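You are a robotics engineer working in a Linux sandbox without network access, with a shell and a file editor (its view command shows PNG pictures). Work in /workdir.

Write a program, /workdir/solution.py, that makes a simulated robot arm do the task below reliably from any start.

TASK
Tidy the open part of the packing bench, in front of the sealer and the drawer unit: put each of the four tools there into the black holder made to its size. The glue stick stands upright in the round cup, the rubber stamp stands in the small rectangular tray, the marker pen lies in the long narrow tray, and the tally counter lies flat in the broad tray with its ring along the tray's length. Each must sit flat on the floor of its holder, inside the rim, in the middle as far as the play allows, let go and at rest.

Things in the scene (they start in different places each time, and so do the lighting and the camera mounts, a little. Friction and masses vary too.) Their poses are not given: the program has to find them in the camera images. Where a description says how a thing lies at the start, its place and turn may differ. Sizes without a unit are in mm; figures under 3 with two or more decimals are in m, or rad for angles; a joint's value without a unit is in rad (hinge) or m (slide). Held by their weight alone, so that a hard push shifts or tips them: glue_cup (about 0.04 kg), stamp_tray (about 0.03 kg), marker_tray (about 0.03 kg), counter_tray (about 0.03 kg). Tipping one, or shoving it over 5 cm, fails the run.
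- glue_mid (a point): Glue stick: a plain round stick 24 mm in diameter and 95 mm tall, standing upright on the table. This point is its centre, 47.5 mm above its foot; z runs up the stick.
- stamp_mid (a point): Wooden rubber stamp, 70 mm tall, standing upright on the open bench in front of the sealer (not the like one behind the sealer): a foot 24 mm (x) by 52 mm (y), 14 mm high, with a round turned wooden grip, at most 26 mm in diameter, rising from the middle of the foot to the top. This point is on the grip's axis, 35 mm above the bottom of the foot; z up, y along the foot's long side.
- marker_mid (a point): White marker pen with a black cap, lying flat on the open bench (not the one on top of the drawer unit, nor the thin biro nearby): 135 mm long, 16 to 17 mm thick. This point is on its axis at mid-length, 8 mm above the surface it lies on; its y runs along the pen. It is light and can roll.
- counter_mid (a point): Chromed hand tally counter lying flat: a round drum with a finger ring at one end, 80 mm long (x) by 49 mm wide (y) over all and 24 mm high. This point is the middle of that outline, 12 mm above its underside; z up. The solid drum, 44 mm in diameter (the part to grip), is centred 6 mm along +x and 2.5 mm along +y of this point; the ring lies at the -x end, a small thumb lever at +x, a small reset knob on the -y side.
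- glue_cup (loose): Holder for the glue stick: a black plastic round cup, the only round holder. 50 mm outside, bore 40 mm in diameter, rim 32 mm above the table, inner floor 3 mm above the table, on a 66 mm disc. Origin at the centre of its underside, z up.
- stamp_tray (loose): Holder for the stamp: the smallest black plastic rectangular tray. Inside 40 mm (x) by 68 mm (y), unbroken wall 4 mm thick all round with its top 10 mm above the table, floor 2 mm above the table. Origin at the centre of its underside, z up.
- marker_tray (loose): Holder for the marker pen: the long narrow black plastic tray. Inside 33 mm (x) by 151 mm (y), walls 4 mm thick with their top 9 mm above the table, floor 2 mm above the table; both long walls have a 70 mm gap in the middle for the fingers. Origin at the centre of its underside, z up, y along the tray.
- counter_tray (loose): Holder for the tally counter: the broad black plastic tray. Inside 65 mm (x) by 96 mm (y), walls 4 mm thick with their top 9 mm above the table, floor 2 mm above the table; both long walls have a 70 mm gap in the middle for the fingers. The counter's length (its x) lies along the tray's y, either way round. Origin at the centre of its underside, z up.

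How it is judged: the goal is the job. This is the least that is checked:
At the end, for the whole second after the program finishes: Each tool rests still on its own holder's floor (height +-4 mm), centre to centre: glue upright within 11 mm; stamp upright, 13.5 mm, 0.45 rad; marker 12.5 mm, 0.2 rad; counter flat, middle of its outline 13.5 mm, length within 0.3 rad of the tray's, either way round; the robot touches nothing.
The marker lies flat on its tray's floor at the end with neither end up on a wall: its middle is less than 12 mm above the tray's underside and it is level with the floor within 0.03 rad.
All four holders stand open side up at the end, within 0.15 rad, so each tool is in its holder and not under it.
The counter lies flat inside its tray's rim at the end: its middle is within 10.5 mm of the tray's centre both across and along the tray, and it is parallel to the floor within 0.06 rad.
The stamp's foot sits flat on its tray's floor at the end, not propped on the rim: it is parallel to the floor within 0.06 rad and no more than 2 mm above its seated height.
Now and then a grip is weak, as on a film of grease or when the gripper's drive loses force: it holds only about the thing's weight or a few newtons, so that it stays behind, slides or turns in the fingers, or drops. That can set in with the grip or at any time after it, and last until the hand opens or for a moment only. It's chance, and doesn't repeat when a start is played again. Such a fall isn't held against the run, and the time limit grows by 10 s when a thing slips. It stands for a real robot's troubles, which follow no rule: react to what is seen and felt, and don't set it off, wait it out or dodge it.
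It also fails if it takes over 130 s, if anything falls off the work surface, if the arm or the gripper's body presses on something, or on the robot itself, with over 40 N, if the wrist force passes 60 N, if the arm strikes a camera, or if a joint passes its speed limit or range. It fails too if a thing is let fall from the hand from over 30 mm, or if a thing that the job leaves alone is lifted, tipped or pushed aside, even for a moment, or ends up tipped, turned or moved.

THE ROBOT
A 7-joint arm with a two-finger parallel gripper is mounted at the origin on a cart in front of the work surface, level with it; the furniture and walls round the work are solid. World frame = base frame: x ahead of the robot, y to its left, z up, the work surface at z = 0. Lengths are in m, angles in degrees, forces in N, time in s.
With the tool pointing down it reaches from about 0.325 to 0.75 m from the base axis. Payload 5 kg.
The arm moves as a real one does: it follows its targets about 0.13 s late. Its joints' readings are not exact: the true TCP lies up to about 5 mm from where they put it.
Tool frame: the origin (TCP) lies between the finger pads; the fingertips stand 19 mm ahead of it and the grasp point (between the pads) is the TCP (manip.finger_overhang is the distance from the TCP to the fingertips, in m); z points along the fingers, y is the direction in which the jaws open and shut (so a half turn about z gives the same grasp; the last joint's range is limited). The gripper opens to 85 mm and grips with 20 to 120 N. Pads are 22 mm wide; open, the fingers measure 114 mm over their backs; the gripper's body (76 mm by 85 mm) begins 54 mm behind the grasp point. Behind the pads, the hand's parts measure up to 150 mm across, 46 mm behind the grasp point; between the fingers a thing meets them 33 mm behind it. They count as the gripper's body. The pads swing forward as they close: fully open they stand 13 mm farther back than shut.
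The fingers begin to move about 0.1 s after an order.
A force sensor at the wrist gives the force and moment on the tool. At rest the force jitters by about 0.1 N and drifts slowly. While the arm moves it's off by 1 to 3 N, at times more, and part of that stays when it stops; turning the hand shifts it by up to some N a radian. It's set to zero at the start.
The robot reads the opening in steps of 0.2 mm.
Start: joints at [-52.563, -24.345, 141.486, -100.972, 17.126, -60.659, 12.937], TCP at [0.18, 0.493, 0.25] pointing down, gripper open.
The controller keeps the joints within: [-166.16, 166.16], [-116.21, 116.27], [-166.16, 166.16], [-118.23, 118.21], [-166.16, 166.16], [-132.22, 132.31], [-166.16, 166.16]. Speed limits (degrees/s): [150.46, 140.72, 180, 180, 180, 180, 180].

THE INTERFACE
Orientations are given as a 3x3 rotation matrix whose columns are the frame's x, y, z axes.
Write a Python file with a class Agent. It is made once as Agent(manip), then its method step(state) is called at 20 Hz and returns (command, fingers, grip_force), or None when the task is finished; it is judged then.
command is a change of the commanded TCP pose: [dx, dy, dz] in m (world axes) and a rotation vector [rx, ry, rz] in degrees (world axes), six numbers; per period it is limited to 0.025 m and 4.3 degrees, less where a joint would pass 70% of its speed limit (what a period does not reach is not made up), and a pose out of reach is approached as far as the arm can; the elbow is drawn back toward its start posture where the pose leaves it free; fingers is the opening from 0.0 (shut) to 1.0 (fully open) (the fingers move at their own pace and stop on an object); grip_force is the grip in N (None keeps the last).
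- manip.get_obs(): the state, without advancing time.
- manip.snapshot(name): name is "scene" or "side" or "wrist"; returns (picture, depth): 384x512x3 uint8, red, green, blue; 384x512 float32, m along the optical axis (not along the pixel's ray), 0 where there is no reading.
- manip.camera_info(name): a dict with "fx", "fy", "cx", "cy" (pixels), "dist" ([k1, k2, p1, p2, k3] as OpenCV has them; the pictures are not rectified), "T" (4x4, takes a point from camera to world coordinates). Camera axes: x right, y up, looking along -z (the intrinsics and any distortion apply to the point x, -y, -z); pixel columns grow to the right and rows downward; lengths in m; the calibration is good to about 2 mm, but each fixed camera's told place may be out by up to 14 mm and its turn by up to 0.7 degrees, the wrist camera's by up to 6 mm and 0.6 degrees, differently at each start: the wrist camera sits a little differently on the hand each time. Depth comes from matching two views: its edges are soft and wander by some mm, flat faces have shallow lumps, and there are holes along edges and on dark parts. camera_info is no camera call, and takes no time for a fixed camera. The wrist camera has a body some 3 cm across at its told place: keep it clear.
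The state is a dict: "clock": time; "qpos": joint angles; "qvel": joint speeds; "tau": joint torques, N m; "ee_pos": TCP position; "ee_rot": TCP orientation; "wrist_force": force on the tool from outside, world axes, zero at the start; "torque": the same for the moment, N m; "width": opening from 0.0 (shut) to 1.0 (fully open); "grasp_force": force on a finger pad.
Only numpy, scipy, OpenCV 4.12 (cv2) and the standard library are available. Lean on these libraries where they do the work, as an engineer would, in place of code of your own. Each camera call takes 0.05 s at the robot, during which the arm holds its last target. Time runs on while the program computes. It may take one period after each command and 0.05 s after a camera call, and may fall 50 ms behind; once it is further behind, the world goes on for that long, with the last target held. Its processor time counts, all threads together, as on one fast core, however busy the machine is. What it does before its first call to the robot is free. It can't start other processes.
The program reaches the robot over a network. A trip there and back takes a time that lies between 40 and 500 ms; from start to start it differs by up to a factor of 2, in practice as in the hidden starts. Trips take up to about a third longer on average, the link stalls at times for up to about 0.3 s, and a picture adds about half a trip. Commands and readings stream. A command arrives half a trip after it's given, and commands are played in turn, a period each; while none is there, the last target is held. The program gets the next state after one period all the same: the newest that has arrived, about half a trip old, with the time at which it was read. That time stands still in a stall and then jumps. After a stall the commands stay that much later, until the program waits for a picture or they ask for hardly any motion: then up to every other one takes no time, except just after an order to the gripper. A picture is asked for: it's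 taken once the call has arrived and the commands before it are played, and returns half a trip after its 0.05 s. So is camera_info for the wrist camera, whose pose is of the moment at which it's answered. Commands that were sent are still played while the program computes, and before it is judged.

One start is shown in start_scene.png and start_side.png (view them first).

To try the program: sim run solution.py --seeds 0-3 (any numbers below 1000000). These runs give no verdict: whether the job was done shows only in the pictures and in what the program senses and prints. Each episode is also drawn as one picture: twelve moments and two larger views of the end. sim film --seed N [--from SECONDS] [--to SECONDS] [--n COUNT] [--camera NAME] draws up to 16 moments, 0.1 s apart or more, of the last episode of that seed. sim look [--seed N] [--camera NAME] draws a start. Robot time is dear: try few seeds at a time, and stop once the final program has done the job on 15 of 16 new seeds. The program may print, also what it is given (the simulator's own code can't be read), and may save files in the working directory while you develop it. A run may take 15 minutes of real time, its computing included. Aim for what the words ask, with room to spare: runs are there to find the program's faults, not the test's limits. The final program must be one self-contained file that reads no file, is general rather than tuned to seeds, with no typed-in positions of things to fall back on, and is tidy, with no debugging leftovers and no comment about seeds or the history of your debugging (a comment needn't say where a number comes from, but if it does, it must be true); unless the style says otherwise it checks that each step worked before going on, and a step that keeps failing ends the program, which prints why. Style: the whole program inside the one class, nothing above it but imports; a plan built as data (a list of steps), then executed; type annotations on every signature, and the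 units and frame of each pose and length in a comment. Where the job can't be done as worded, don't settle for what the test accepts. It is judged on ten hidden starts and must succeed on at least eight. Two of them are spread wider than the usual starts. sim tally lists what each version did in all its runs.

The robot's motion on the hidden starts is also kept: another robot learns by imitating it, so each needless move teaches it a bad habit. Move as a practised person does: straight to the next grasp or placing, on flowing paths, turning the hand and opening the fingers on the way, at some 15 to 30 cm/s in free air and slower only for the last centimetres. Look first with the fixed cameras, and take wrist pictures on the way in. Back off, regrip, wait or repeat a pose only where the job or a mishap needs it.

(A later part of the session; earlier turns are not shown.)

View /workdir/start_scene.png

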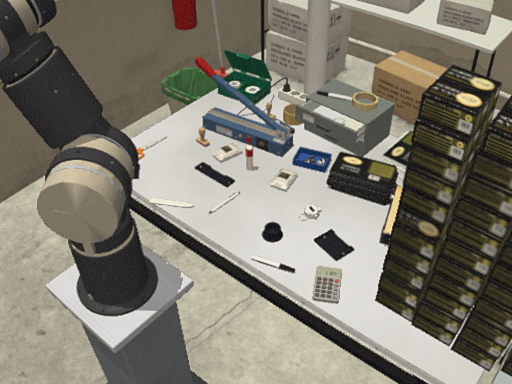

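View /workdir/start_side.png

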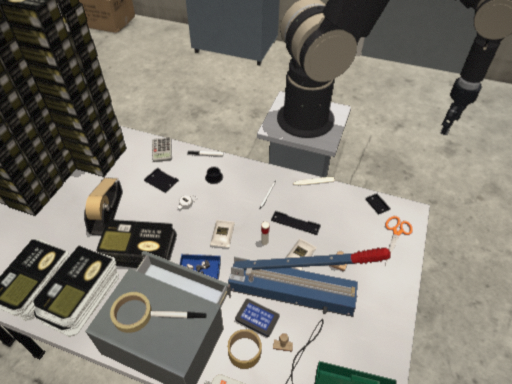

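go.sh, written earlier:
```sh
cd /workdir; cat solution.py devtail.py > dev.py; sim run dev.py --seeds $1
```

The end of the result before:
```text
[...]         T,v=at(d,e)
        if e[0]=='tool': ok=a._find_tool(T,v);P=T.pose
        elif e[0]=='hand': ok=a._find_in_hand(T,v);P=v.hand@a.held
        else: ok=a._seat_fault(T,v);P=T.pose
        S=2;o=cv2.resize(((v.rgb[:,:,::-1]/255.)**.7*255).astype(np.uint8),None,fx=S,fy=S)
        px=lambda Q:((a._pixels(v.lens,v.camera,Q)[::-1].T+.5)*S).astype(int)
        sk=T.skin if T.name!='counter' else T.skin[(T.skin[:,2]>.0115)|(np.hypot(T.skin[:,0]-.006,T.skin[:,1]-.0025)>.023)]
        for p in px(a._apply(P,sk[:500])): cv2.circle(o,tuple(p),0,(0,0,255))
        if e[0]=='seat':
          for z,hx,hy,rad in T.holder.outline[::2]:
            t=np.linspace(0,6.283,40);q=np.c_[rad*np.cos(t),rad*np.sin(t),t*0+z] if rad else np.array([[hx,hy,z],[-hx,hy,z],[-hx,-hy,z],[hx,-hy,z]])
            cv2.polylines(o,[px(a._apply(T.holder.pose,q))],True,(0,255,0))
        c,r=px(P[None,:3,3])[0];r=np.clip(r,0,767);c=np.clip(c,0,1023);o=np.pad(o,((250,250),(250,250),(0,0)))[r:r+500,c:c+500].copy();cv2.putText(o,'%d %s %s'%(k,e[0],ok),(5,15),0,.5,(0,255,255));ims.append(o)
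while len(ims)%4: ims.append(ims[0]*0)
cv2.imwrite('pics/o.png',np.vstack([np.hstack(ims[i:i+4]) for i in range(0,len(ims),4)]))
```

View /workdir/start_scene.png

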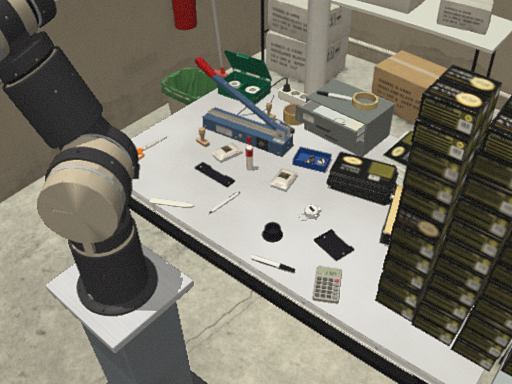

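```bash
cd /workdir && cat > topple.py <<'EOF'
    def _pick(s, tool):
        yield from super()._pick(tool)
        s.toppled = getattr(s, 'toppled', [])
        if tool.name in ('glue', 'stamp') and tool.name not in s.toppled:
            s.toppled.append(tool.name); best = None
            T = s.target @ s.held
            axes = [T[:3, 1]] if tool.name == 'stamp' else [s.target[:3, 1]]
            for ax in axes:
              for ang in (-42, 42):
                g = s.target.copy(); g[:3, :3] = Rotation.from_rotvec(ax * ang, degrees=True).as_matrix() @ g[:3, :3]
                g[2, 3] += 0.016 - s._apply(g @ s.held, tool.skin)[:, 2].min()
                c = s._pose_cost(g[None], 0.05)[0]
                if best is None or c < best[0]: best = (c, g)
            s._p('DEV topple cost', best[0])
            s.exit = 0.005 * s.UP
            yield from s._move(best[1])
            for _ in range(5): yield np.zeros(6)
            s.load = None; s.opening = 0.085
            for _ in range(16): yield np.zeros(6)
            tool.dropped = True; s.exit = 0.04 * s.UP
            raise s.Setback('DEV topple')
    def _place(s, tool):
        s._save()
        yield from super()._place(tool)
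EOF
bash go.sh 15,17 topple.py 2>&1 || true
```

```text
seed 15: ran (49.93 s, 0.88 s of it while the program computed)
  peaks (forces smoothed over 0.04 s; joint_speed as a share of its limit): {'wrist_N': 30.33, 'joint_speed': 0.71}
  printed:
      3.0 find glue True [498.4 258.8  47.5] moved [13.7 31.3] zz 1.00 dyaw -47 fit 1.00 0.98 lag [ 0.8 -2.4  0.2]
      5.0 DEV topple cost 3.2489379427714433
      5.0     ~force 4.9 -> 24.4 w 23.5 z 82
    7.2 s: pick glue: DEV topple.
      9.0 find glue True [494.8 249.6  12. ] moved [-3.6 -9.3] zz 0.00 dyaw 28 fit 0.98 1.00 lag [0.7 2.2 4.9]
      9.4 find glue True [494.8 248.6  12. ] moved [ 0. -1.] zz 0.00 dyaw 0 fit 0.97 1.00 lag [-0.1 -1.2 -2.1]
      9.4   grasp cost 9.5 lean 45 stopover None
     14.9   held True [ 3.1  1.1 -0.7] [-0.   4.2  0.2] fit 1.00 1.00 w 23.1 lag [-1.8 -4.7  0. ]
     14.9   holder False [ 629.9 -213.2] moved [0. 0.] 0.00 0
     16.0   holder False [ 629.9 -213.2] moved [0. 0.] 0.00 0
     16.0   holder False [ 629.9 -213.2] moved [0. 0.] 0.33 3
     17.7   holder True [ 626.1 -212.4] moved [-3.9  0.8] 1.00 44
    saved r020
     20.5   holder True [ 627.4 -211.2] moved [1.3 1.2] 1.00 10
     20.5   seat 1.00 [-0.4 -1.8 -1.1] tilt 0.017 twist 0.000 lean 41 q [-127.  -79.  128.  -90.   20.  -45.  100.] lag [ 0.6 -0.7  3.7]
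     22.0 find marker True [ 547.1 -142.     8. ] moved [-2.2  0.8] zz 1.00 dyaw -0 fit 1.00 0.99 lag [ 1.3 -0.1  2.4]
     23.7     ~force 5.2 -> 20.8 w 14.6 z 24
     25.3   held True [-3.1 -0.4 -0.3] [ 2.2 -0.3  0.4] fit 1.00 1.00 w 14.6 lag [-0.1  0.1  0.8]
     25.3   holder True [ 533.1 -359.1] moved [-0.6  2.7] 1.00 29
     27.0   holder True [ 533.4 -358.9] moved [0.2 0.3] 1.00 47
     27.0   seat 1.00 [ 1.1 -0.9 -1.2] tilt 0.006 twist 0.021 lean 11 q [-165.  -58.  149.  -94.   29.  -32.   74.] lag [ 0.4 -0.1  0.6]
     28.7 find counter True [ 465.3 -218.2   12. ] moved [-8.3 -4.3] zz 1.00 dyaw 3 fit 0.99 1.00 lag [ 0.4 -0.1 -0.1]
     30.4     ~force 12.7 -> 20.1 w 41.4 z 23
     33.0   held True [ 0.7  0.2 -0.4] [ 0.1 -0.2  0. ] fit 1.00 1.00 w 41.4 lag [-1.  -0.8 -1.3]
     33.0   holder True [636.5 282.1] moved [ 4.4 22.3] 1.00 74
     34.8   holder False [636.5 282.1] moved [0. 0.] 0.61 84
     34.8   seat 1.00 [1.1 0.4 0.1] tilt 0.006 twist 0.033 lean 5 q [-119.  -61.  159.  -75.   18.  -46.   57.] lag [0.7 0.3 0.9]
     36.8 find stamp True [637.   41.5  35. ] moved [-1.6  3.8] zz 1.00 dyaw -6 fit 1.00 1.00 lag [-0.3  1.6  0.4]
     38.7 DEV topple cost 6.611899224775025
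    40.9 s: pick stamp: DEV topple.
     42.5 find stamp True [641.4  12.1  35. ] moved [  4.4 -29.4] zz 1.00 dyaw 4 fit 1.00 1.00 lag [ 0.7 -3.2  2.1]
     46.0   held True [1.1 0.3 0. ] [1.1 0.6 0. ] fit 1.00 1.00 w 23.5 lag [2.  3.1 4.5]
     46.0   holder True [537.7  74.1] moved [-1.9  3.9] 1.00 27
     47.7   holder True [537.3  73.2] moved [-0.4 -0.9] 1.00 40
     47.7   seat 1.00 [-0.3 -0.1 -0.3] tilt 0.023 twist 0.005 lean 1 q [-128.  -44.  160. -104.   22.  -36.    1.] lag [-0.3 -0.2 -0.2]
    All four tools are in their holders.
seed 17: stopped at 54.48 s: the arm or the gripper's body pressed on something with over 40 N (arm wrist1 on impulse_sealer_c1) (54.48 s, 0.88 s of it while the program computed)
  peaks (forces smoothed over 0.04 s; joint_speed as a share of its limit): {'wrist_N': 4.02, 'joint_speed': 0.67}
  printed:
      0.0   grasp cost 14.3 lean 35 stopover None
      4.8 find counter True [ 326.5 -390.3   12. ] moved [ -7.7 -13.3] zz 1.00 dyaw -9 fit 1.00 1.00 lag [-0.2  0.5  0.3]
      4.8   grasp cost 17.9 lean 30 stopover None
      6.1     gate held 9 [-9.3 -3.2] [-166.  -80.  124.  -85.   46.  -72.  -58.]
      9.0   held True [ 0.6 -0.3 -1.3] [-0.6 -0.6  0.3] fit 1.00 1.00 w 41.4 lag [0.1 1.1 3.7]
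      9.0   holder True [ 496.5 -499.1] moved [-3.3 -7.7] 0.99 43
    saved r019
     11.0     gate held 20 [-2.   5.1] [-166.  -89.  117.  -69.   46.  -61.  -92.]
     12.2   holder True [ 496.4 -499.3] moved [-0.1 -0.2] 0.97 69
     12.2   seat 1.00 [0.2 2.5 0. ] tilt 0.011 twist 0.040 lean 29 q [-166.  -90.  117.  -69.   47.  -60.  -92.] lag [-2.3  4.4  1.5]
     14.3 find glue True [ 547.9 -271.3   47.5] moved [-1.9 -7.5] zz 1.00 dyaw -73 fit 0.99 1.00 lag [-2.8  4.2 -1. ]
     16.3 DEV topple cost 3.2489379427714433
    18.5 s: pick glue: DEV topple.
     20.0 find glue True [ 542.4 -283.5   12. ] moved [ -5.4 -12.2] zz 0.00 dyaw 42 fit 0.95 1.00 lag [-0.7 -2.9  2. ]
     20.4 find glue True [ 542.4 -283.    12. ] moved [-0.1  0.5] zz 0.00 dyaw 0 fit 0.97 1.00 lag [ 0.1  2.1 -2.2]
     20.4   grasp cost 8.5 lean 40 stopover None
     22.5     ~force 2.6 -> 23.6 w 23.3 z 25
     25.3   held True [-2.1  0.8 -2.4] [-0.7 -0.3 -0.8] fit 1.00 1.00 w 23.3 lag [-0.  -0.2  1.2]
     25.3   holder True [620.3 311.6] moved [  4.3 -18.3] 1.00 18
     27.5   holder False [620.3 311.6] moved [0. 0.] 0.88 2
     27.5   seat 1.00 [ 0.7 -0.2 -1.1] tilt 0.021 twist 0.000 lean 50 q [-145.  -55.  165.  -88.   97.  -45. -125.] lag [0.3 0.5 0.2]
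     29.6 find marker True [488.6  92.8   8. ] moved [ 7.1 -5.5] zz 1.00 dyaw -12 fit 1.00 0.95 lag [0.4 0.3 0.3]
     32.7   held True [-5.1 -0.  -0.3] [-2.6 -0.6  0. ] fit 1.00 1.00 w 14.4 lag [-0.7 -1.  -0. ]
     32.7   holder True [593.7  20.5] moved [  0.1 -12.3] 1.00 32
     34.5   holder True [593.7  21.4] moved [0.  0.9] 1.00 53
     34.5   seat 1.00 [ 0.2 -0.3 -1.2] tilt 0.008 twist 0.015 lean 3 q [-136.  -57.  152.  -88.   35.  -46.  -95.] lag [ 0.2  0.5 -0.7]
     36.5 find stamp True [ 446.6 -109.5   35. ] moved [ 0.3 -5.4] zz 1.00 dyaw 7 fit 0.99 1.00 lag [1.1 2.  0.6]
     38.6 DEV topple cost 4.20012336823761
    40.7 s: pick stamp: DEV topple.
     42.3 find stamp True [ 461.5 -106.6   12. ] moved [14.9  2.9] zz 0.00 dyaw -0 fit 1.00 1.00 lag [2.4 4.6 4.1]
     42.3   grasp cost 12.5 lean 25 stopover None
     44.2     ~force 13.6 -> 19.6 w 23.3 z 26
     47.7   held True [-1.1 -0.1 -0.2] [-0.8  0.2 -1.6] fit 1.00 1.00 w 23.3 lag [ 2.8 -0.6  4.5]
     47.7   holder False [356.4 315.8] moved [0. 0.] 0.00 0
     48.8   holder False [356.4 315.8] moved [0. 0.] 0.00 0
     48.8   holder False [356.4 315.8] moved [0. 0.] 0.00 0
     51.7   holder True [362.3 320.2] moved [5.9 4.4] 1.00 18
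seed 15 drawn, picture: /workdir/pics/film_35_15.png
seed 17 drawn, picture: /workdir/pics/film_35_17.png
2 run
```

View /workdir/pics/film_35_17.png

```bash
cd /workdir && cat show.py forces.py rel.py; python3 forces.py 20; python3 show.py 19
```

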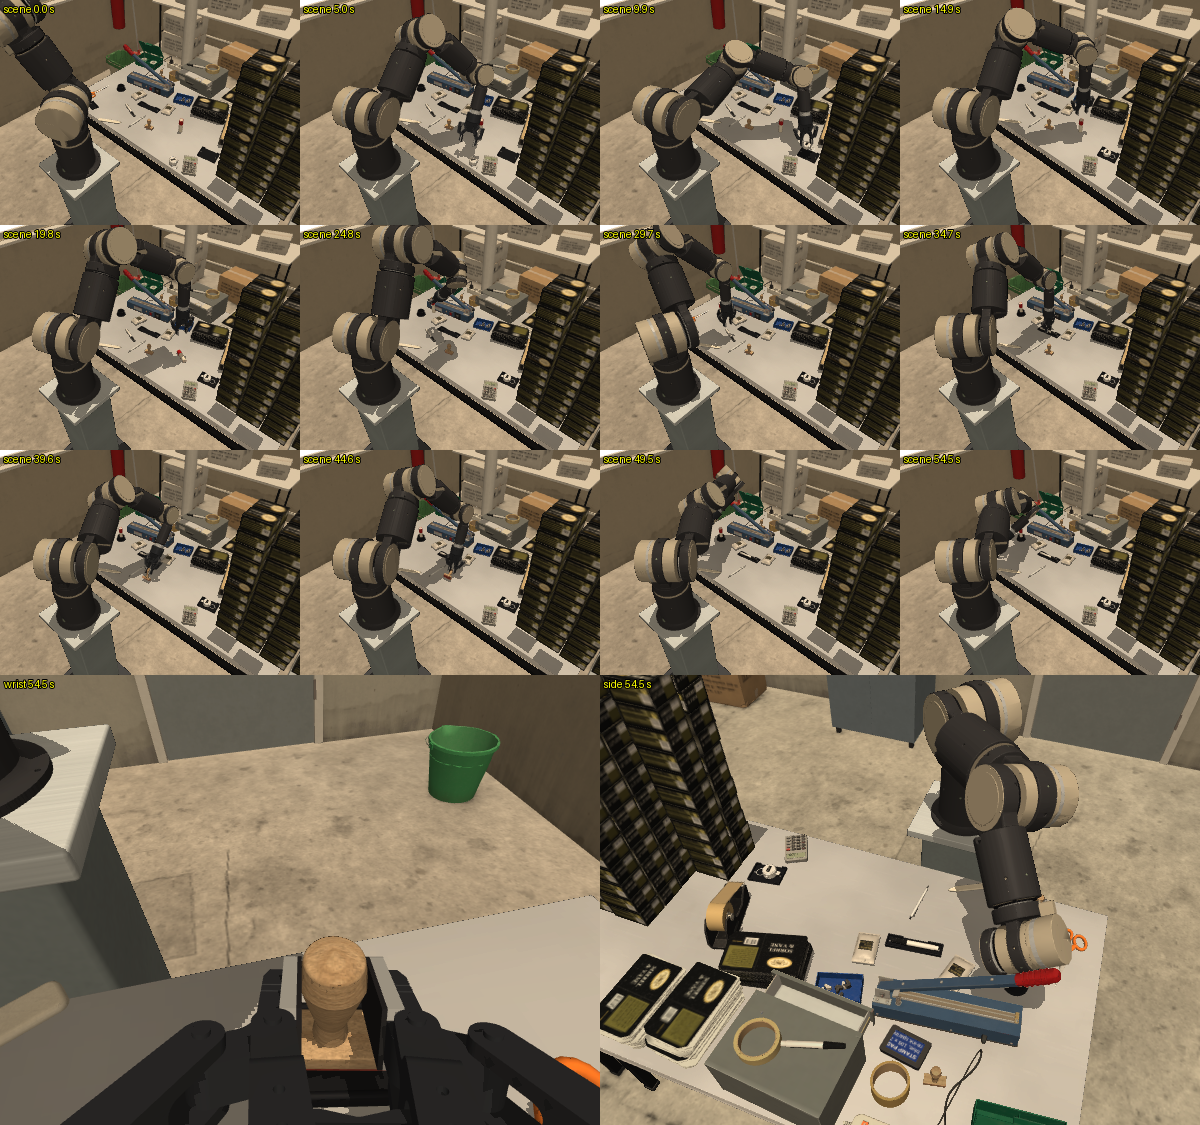

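```text
import sys
from lib import *
np.set_printoptions(precision=1,suppress=True,linewidth=200)
d=pickle.load(open('runs/r%03d.pkl'%int(sys.argv[1]),'rb'))
ims=[]
for n,(im,dep),st in d['pics'][3:]:
    o=((im[:,:,::-1]/255.)**.7*255).astype(np.uint8);cv2.putText(o,'%s %.1f'%(n,st['clock']),(5,20),0,.6,(0,255,255));ims.append(o)
while len(ims)%3: ims.append(ims[0]*0)
cv2.imwrite('pics/o.png',np.vstack([np.hstack(ims[i:i+3]) for i in range(0,len(ims),3)]))
L=d['log'];t=np.array([l[0]['clock'] for l in L]);P=np.array([l[0]['ee_pos'] for l in L]);F=np.array([l[0]['wrist_force'] for l in L])
W=1800;o=np.full((1000,W,3),255,np.uint8);X=lambda t:(t/L[-1][0]['clock']*(W-20)).astype(int)
def pl(y,y0,sc,c): cv2.line(o,(0,y0),(W,y0),(200,200,200));cv2.polylines(o,[np.c_[X(t),(y0-y*sc).astype(int)]],False,c)
v=np.r_[0,np.linalg.norm(np.diff(P,axis=0),axis=1)/np.maximum(np.diff(t),.04)]
pl(P[:,2],260,1000,(255,0,0));pl(v,260,600,(0,0,255));pl(F[:,2],360,8,(0,0,0));pl(np.array([l[0]['width'] for l in L]),520,100,(0,150,0));pl(np.array([l[0]['grasp_force'] for l in L]),520,3,(200,0,200))
for s in range(0,int(t[-1]),2): cv2.putText(o,str(s),(int(X(np.array(s))),275),0,.4,(0,0,0))
cv2.polylines(o,[np.c_[500-P[:,1]*900,1200-P[:,0]*900].astype(int)],False,(0,0,0));cv2.polylines(o,[np.c_[1400-P[:,1]*800,950-P[:,2]*1200].astype(int)],False,(0,0,0))
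cv2.imwrite('pics/p.png',o)
if len(sys.argv)>2:
    for l in L:
        s=l[0]
        if float(sys.argv[2])<=s['clock']<=float(sys.argv[3]): print('%.2f'%s['clock'],(s['ee_pos']-[0,0,l[3]])*1000,l[1][:3,3]*1000,'w %.1f/%.0f g %.1f'%(s['width']*85,l[2]*1000,s['grasp_force']),s['wrist_force'],s['qpos'].round())
import pickle,numpy as np,sys
np.set_printoptions(precision=1,suppress=True,linewidth=200)
for k in map(int,sys.argv[1:]):
    L=pickle.load(open('/workdir/runs/r%03d.pkl'%k,'rb'))['log'];last=-9
    F=np.array([l[0]['wrist_force'] for l in L])
    from scipy.ndimage import median_filter
    D=F-median_filter(F,(31,1));n=np.linalg.norm(D,axis=1)
    for i,l in enumerate(L):
        if n[i]>7 and n[i]==n[max(0,i-6):i+6].max(): s=l[0];print(k,'%.2f'%s['clock'],D[i],'w %.1f/%.0f g %.0f z %.1f/%.1f'%(s['width']*85,l[2]*1000,s['grasp_force'],(s['ee_pos'][2]-l[3])*1000,l[1][2,3]*1000))
import sys
from lib import *
d=pickle.load(open('runs/r%03d.pkl'%int(sys.argv[1]),'rb'));ims=[]
for e in [e for e in d['ev'] if e[0]!='seat'][:9]:
    r=e[7][::-1,::-1][30:170];o=cv2.applyColorMap(np.clip(r/.2*255,0,255).astype(np.uint8),cv2.COLORMAP_TURBO);o=cv2.resize(o,None,fx=2,fy=2,interpolation=0);cv2.putText(o,e[0]+' '+e[1],(5,270),0,.5,(255,255,255));ims.append(o)
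while len(ims)%3: ims.append(ims[0]*0)
cv2.imwrite('pics/o.png',np.vstack([np.hstack(ims[i:i+3]) for i in range(0,len(ims),3)]))
20 30.34 [ 0.7  1.6 10.3] w 41.8/0 g 13 z 22.5/24.4
20 34.50 [-3.3  2.3 30.2] w 40.8/60 g 26 z 29.3/27.4
```

```bash
cd /workdir && python3 show.py 20 32.8 35.3; cp pics/o.png pics/o20.png; python3 rel.py 19
```

View /workdir/pics/o20.png

View /workdir/pics/o.png

```text
32.84 [614.2 227.1 112.8] [616.4 231.7 113.3] w 41.4/0 g 20.1 [ 1.3 -2.9  0.5] [-121.  -48.  160.  -84.   14.  -49.   53.]
33.09 [616.2 229.8 114.6] [616.9 233.6 111.7] w 41.4/0 g 20.1 [ 1.3 -3.5  0.2] [-121.  -48.  159.  -83.   14.  -49.   52.]
33.15 [616.3 230.  114.8] [617.7 236.5 109.4] w 41.4/0 g 20.1 [ 1.1 -3.1  0.4] [-121.  -48.  159.  -83.   14.  -49.   52.]
33.20 [616.3 230.3 114.9] [618.7 240.3 106.2] w 41.4/0 g 20.1 [ 1.3 -3.4  0. ] [-121.  -48.  159.  -83.   14.  -49.   52.]
33.24 [616.4 230.8 114.9] [620.  245.  102.1] w 41.4/0 g 20.1 [ 1.  -3.6  0.7] [-121.  -48.  159.  -83.   14.  -49.   52.]
33.30 [616.9 232.3 114.7] [621.5 250.7  97.2] w 41.4/0 g 20.1 [ 1.  -4.   0.5] [-121.  -48.  159.  -83.   14.  -49.   52.]
33.34 [617.6 234.  114. ] [623.1 256.6  91.8] w 41.4/0 g 20.1 [ 1.2 -3.8  0.3] [-120.  -48.  159.  -83.   14.  -49.   52.]
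33.39 [618.7 236.8 112.4] [624.7 262.6  86.1] w 41.4/0 g 20.1 [ 0.9 -3.5  1.4] [-120.  -48.  159.  -83.   15.  -49.   53.]
33.45 [619.9 241.4 108.8] [626.4 268.7  80. ] w 41.4/0 g 20.1 [ 0.6 -3.2  0.9] [-120.  -49.  159.  -82.   15.  -49.   53.]
33.50 [621.  246.2 104.3] [628.  274.8  73.4] w 41.4/0 g 20.1 [ 1.5 -4.1  0.5] [-120.  -50.  159.  -81.   15.  -49.   53.]
33.55 [622.1 251.6  98.7] [629.6 280.6  66.2] w 40.8/0 g 21.6 [ 1.  -3.7  0.9] [-120.  -51.  159.  -80.   15.  -49.   54.]
33.60 [623.2 257.2  92.1] [630.7 284.9  59. ] w 40.8/0 g 21.6 [ 0.6 -3.6 -0.1] [-120.  -52.  159.  -80.   16.  -49.   54.]
33.65 [624.2 262.8  85.2] [631.3 286.8  51.8] w 40.8/0 g 21.6 [ 0.5 -4.2  0.5] [-119.  -53.  159.  -79.   16.  -49.   55.]
33.70 [625.4 268.5  78.1] [631.3 286.8  45.5] w 40.8/0 g 21.6 [ 1.7 -4.3  0.8] [-119.  -54.  159.  -78.   16.  -49.   55.]
33.75 [626.7 274.2  70.9] [631.3 286.8  40.5] w 40.8/0 g 21.6 [ 0.4 -3.7  0.2] [-119.  -56.  159.  -77.   16.  -49.   56.]
33.80 [628.2 279.2  63.5] [631.3 286.8  36.8] w 40.8/0 g 21.6 [ 0.6 -2.9 -0.6] [-119.  -57.  159.  -76.   17.  -49.   56.]
33.84 [629.2 282.2  57. ] [631.3 286.8  34.3] w 40.8/0 g 21.6 [ 1.1 -2.7 -0.9] [-119.  -58.  159.  -75.   17.  -49.   57.]
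33.90 [629.5 284.2  47.8] [631.3 286.8  32.4] w 40.8/0 g 21.6 [ 2.  -2.8 -0.7] [-119.  -59.  159.  -75.   17.  -48.   57.]
33.95 [629.  284.5  40.7] [631.3 286.8  30.8] w 40.8/0 g 21.6 [ 1.3 -3.1 -1.4] [-119.  -59.  159.  -75.   17.  -48.   57.]
34.00 [628.5 284.7  35.6] [631.3 286.8  29.5] w 40.8/0 g 21.6 [ 0.2 -3.6 -1.2] [-119.  -60.  159.  -75.   17.  -47.   57.]
34.04 [628.6 285.1  33.1] [631.3 286.8  28.5] w 40.8/0 g 21.6 [ 0.8 -3.8 -0.9] [-119.  -60.  159.  -75.   18.  -47.   57.]
34.10 [629.4 285.6  31.7] [631.3 286.8  27.8] w 40.8/0 g 21.6 [ 0.6 -4.6 -0.2] [-119.  -60.  159.  -75.   18.  -47.   57.]
34.15 [630.3 286.2  31.7] [631.3 286.8  27.4] w 40.8/0 g 21.6 [ 0.8 -3.9 -0.2] [-119.  -60.  159.  -75.   18.  -46.   57.]
34.20 [631.2 286.8  31.9] [631.3 286.8  27.4] w 40.8/0 g 21.6 [ 1.3 -3.7  0.4] [-119.  -60.  159.  -75.   18.  -46.   57.]
34.24 [631.8 287.3  31.9] [631.3 286.8  27.4] w 40.8/0 g 21.6 [ 0.4 -3.5  0.4] [-119.  -60.  159.  -75.   18.  -46.   57.]
34.30 [632.1 287.7  31.5] [631.3 286.8  27.4] w 40.8/0 g 21.6 [ 1.  -4.   0.6] [-119.  -60.  159.  -75.   18.  -46.   57.]
34.34 [632.1 287.8  31. ] [631.3 286.8  27.4] w 40.8/60 g 21.6 [ 1.1 -3.5  0.5] [-119.  -60.  159.  -75.   18.  -46.   57.]
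34.40 [632.  287.7  30. ] [631.3 286.8  27.4] w 40.8/60 g 23.6 [ 3.7 -3.1 18.2] [-119.  -60.  159.  -75.   18.  -46.   57.]
34.44 [632.3 287.7  29.6] [631.3 286.8  27.4] w 40.8/60 g 25.5 [-0.1 -1.8 28.3] [-119.  -60.  159.  -75.   18.  -46.   57.]
34.50 [632.5 287.7  29.3] [631.3 286.8  27.4] w 40.8/60 g 26.3 [-2.2 -1.2 30.6] [-119.  -60.  159.  -75.   18.  -46.   57.]
34.54 [632.5 287.7  29.3] [631.3 286.8  27.4] w 41.2/60 g 9.6 [ 1.1 -1.1 12.5] [-119.  -61.  159.  -75.   18.  -46.   57.]
34.59 [632.2 287.7  29. ] [631.3 286.8  27.4] w 47.8/60 g 0.0 [ 1.3 -3.5  1.6] [-119.  -61.  159.  -75.   18.  -46.   57.]
34.65 [632.  287.6  28.3] [631.2 286.8  28.2] w 56.2/60 g 0.0 [ 0.6 -3.5  0.8] [-119.  -61.  159.  -75.   18.  -46.   57.]
34.92 [631.5 286.7  27. ] [631.1 286.9  30.8] w 59.9/60 g 0.0 [ 1.5 -3.6  0.5] [-119.  -61.  159.  -75.   18.  -46.   57.]
34.98 [631.3 286.8  26.8] [630.9 286.9  34.6] w 59.9/60 g 0.0 [ 1.2 -3.6  0.6] [-119.  -61.  159.  -75.   18.  -46.   57.]
35.02 [631.2 286.8  26.8] [630.7 287.   39.7] w 59.9/60 g 0.0 [ 1.1 -3.6  0.6] [-119.  -61.  159.  -75.   18.  -46.   57.]
35.08 [631.2 286.8  26.9] [630.4 287.1  46. ] w 59.9/60 g 0.0 [ 1.4 -3.5  0.6] [-119.  -61.  159.  -75.   18.  -46.   57.]
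35.12 [630.9 286.4  27.4] [630.1 287.2  53.7] w 59.9/60 g 0.0 [ 1.1 -3.3  0.5] [-119.  -61.  159.  -75.   18.  -46.   57.]
35.17 [630.3 285.6  29.3] [629.8 286.5  62.5] w 59.9/60 g 0.0 [ 1.1 -3.7 -0.5] [-119.  -61.  159.  -75.   18.  -46.   57.]
35.17 [630.3 285.6  29.3] [629.8 283.9  72.3] w 59.9/47 g 0.0 [ 1.1 -3.7 -0.5] [-119.  -61.  159.  -75.   18.  -46.   57.]
35.27 [629.5 285.3  37.5] [629.8 280.   83.1] w 59.9/47 g 0.0 [ 0.6 -4.4 -0.8] [-119.  -60.  159.  -75.   18.  -47.   57.]
```

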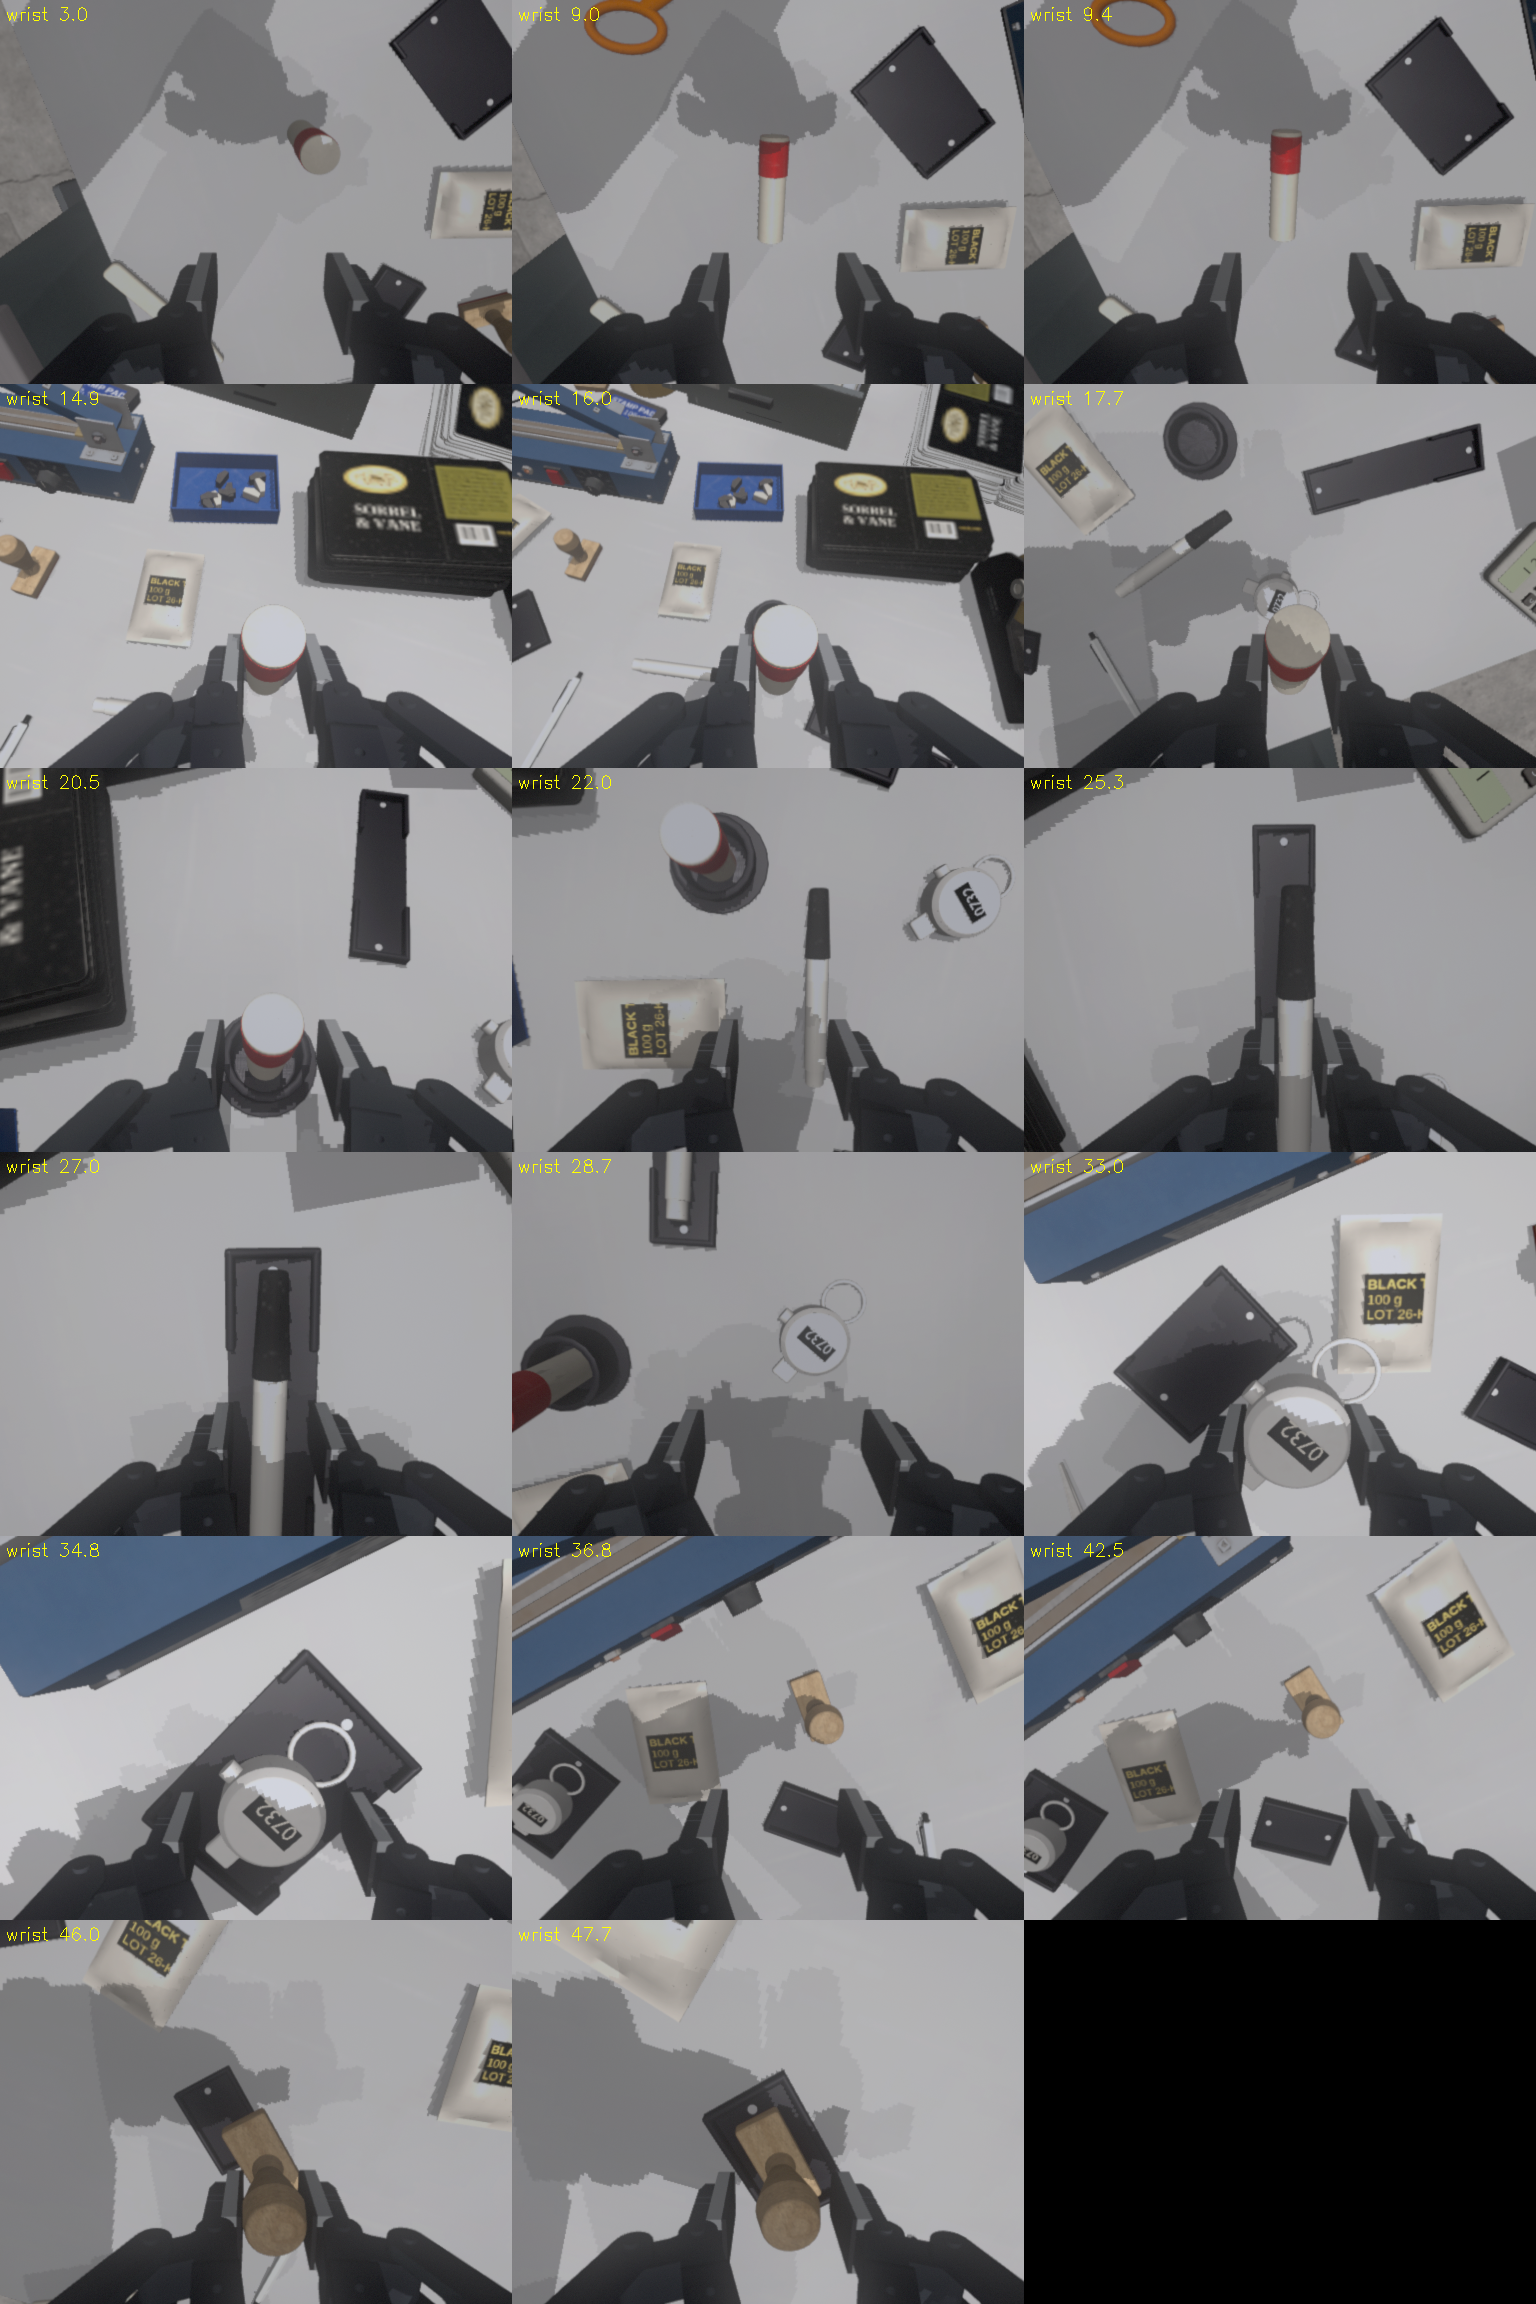

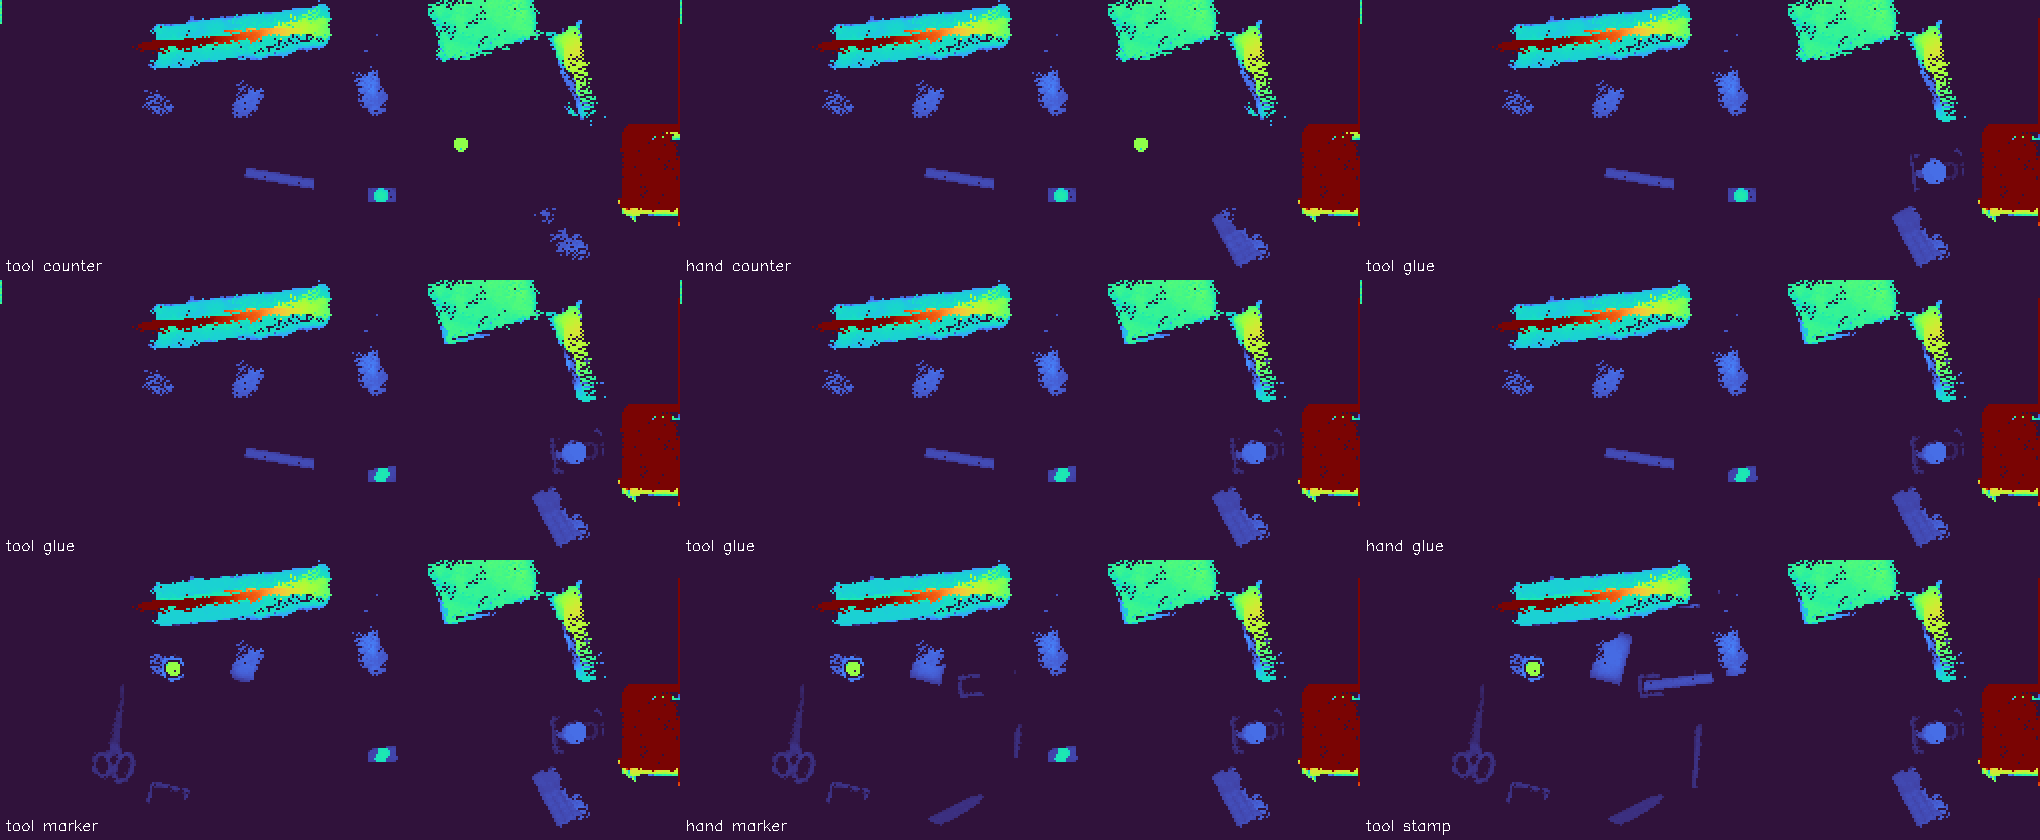

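```bash
cd /workdir && cat > t_w.py <<'EOF'
import pickle,numpy as np,glob
for f in sorted(glob.glob('runs/r*.pkl')):
    d=pickle.load(open(f,'rb'));L=d['log'];since=0;out=[]
    for i in range(1,len(L)):
        s,p=L[i][0],L[i-1][0]
        since=since+1 if L[i][2]==0 and s['grasp_force']>0.05 and s['width']>.05 else 0
        if since>5 and (abs(s['width']-p['width'])*85>.1 or abs(s['grasp_force']-p['grasp_force'])>1): out.append('%.1f(+%d) w%.1f>%.1f g%.0f>%.0f z%.0f'%(s['clock'],since,p['width']*85,s['width']*85,p['grasp_force'],s['grasp_force'],s['ee_pos'][2]*1000))
    print(f[5:9],' | '.join(out[:14]))
d=pickle.load(open('runs/r019.pkl','rb'));r=d['ev'][-1][7];print(r[120:150,200:300].max())
EOF
python3 t_w.py
```

```text
r000 
r001 4.2(+7) w23.1>24.3 g24>5 z53 | 4.7(+16) w24.3>22.5 g4>1 z81 | 19.7(+60) w23.5>23.9 g27>13 z184
r002 12.6(+7) w23.5>24.1 g28>5 z75 | 12.7(+8) w24.1>24.1 g5>2 z75 | 12.8(+11) w24.1>23.5 g2>28 z78
r003 6.1(+7) w14.4>14.4 g26>24 z23 | 15.0(+43) w40.1>39.7 g25>27 z151 | 15.0(+44) w39.7>39.7 g27>25 z151
r004 65.3(+7) w14.6>14.4 g25>24 z23
r005 6.8(+8) w41.4>41.2 g24>25 z25
r006 5.1(+7) w23.7>23.7 g27>26 z74 | 22.6(+9) w41.4>41.4 g24>25 z25
r007 4.7(+6) w41.2>41.0 g24>24 z24 | 26.8(+7) w23.3>23.5 g24>17 z53 | 26.9(+8) w23.5>23.7 g17>14 z53
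r008 12.8(+12) w13.7>13.5 g24>24 z29
r009 12.2(+6) w41.4>41.4 g19>20 z23 | 26.6(+8) w14.8>14.8 g23>21 z25
r010 4.9(+7) w41.2>41.2 g19>20 z26 | 4.9(+8) w41.2>41.0 g20>20 z27 | 11.4(+6) w14.6>14.6 g22>20 z24 | 18.6(+6) w23.7>23.7 g24>22 z76
r011 4.4(+6) w14.4>14.4 g23>22 z23 | 4.4(+7) w14.4>14.4 g22>20 z24 | 11.9(+6) w23.7>23.7 g23>22 z74 | 18.7(+7) w41.4>41.4 g18>20 z24 | 18.7(+8) w41.4>41.2 g20>20 z24
r012 15.0(+61) w23.5>23.7 g25>29 z111 | 15.1(+62) w23.7>23.5 g29>28 z110 | 15.1(+63) w23.5>23.7 g28>30 z108 | 15.2(+65) w23.7>23.5 g30>26 z109
r013 
r014 
r015 19.9(+6) w41.2>41.0 g21>20 z31 | 20.0(+9) w41.0>40.8 g20>20 z35 | 20.1(+10) w40.8>40.6 g20>20 z39 | 20.1(+11) w40.6>36.8 g20>0 z45 | 25.3(+10) w41.2>41.2 g18>15 z31 | 25.4(+12) w41.2>40.8 g14>22 z33
r016 
r017 
r018 39.2(+27) w23.3>23.5 g23>16 z185 | 39.2(+28) w23.5>23.1 g16>24 z192
r019 
r020 12.1(+10) w23.1>23.1 g21>20 z31 | 33.5(+61) w41.4>40.8 g20>22 z99
0.28089756
```

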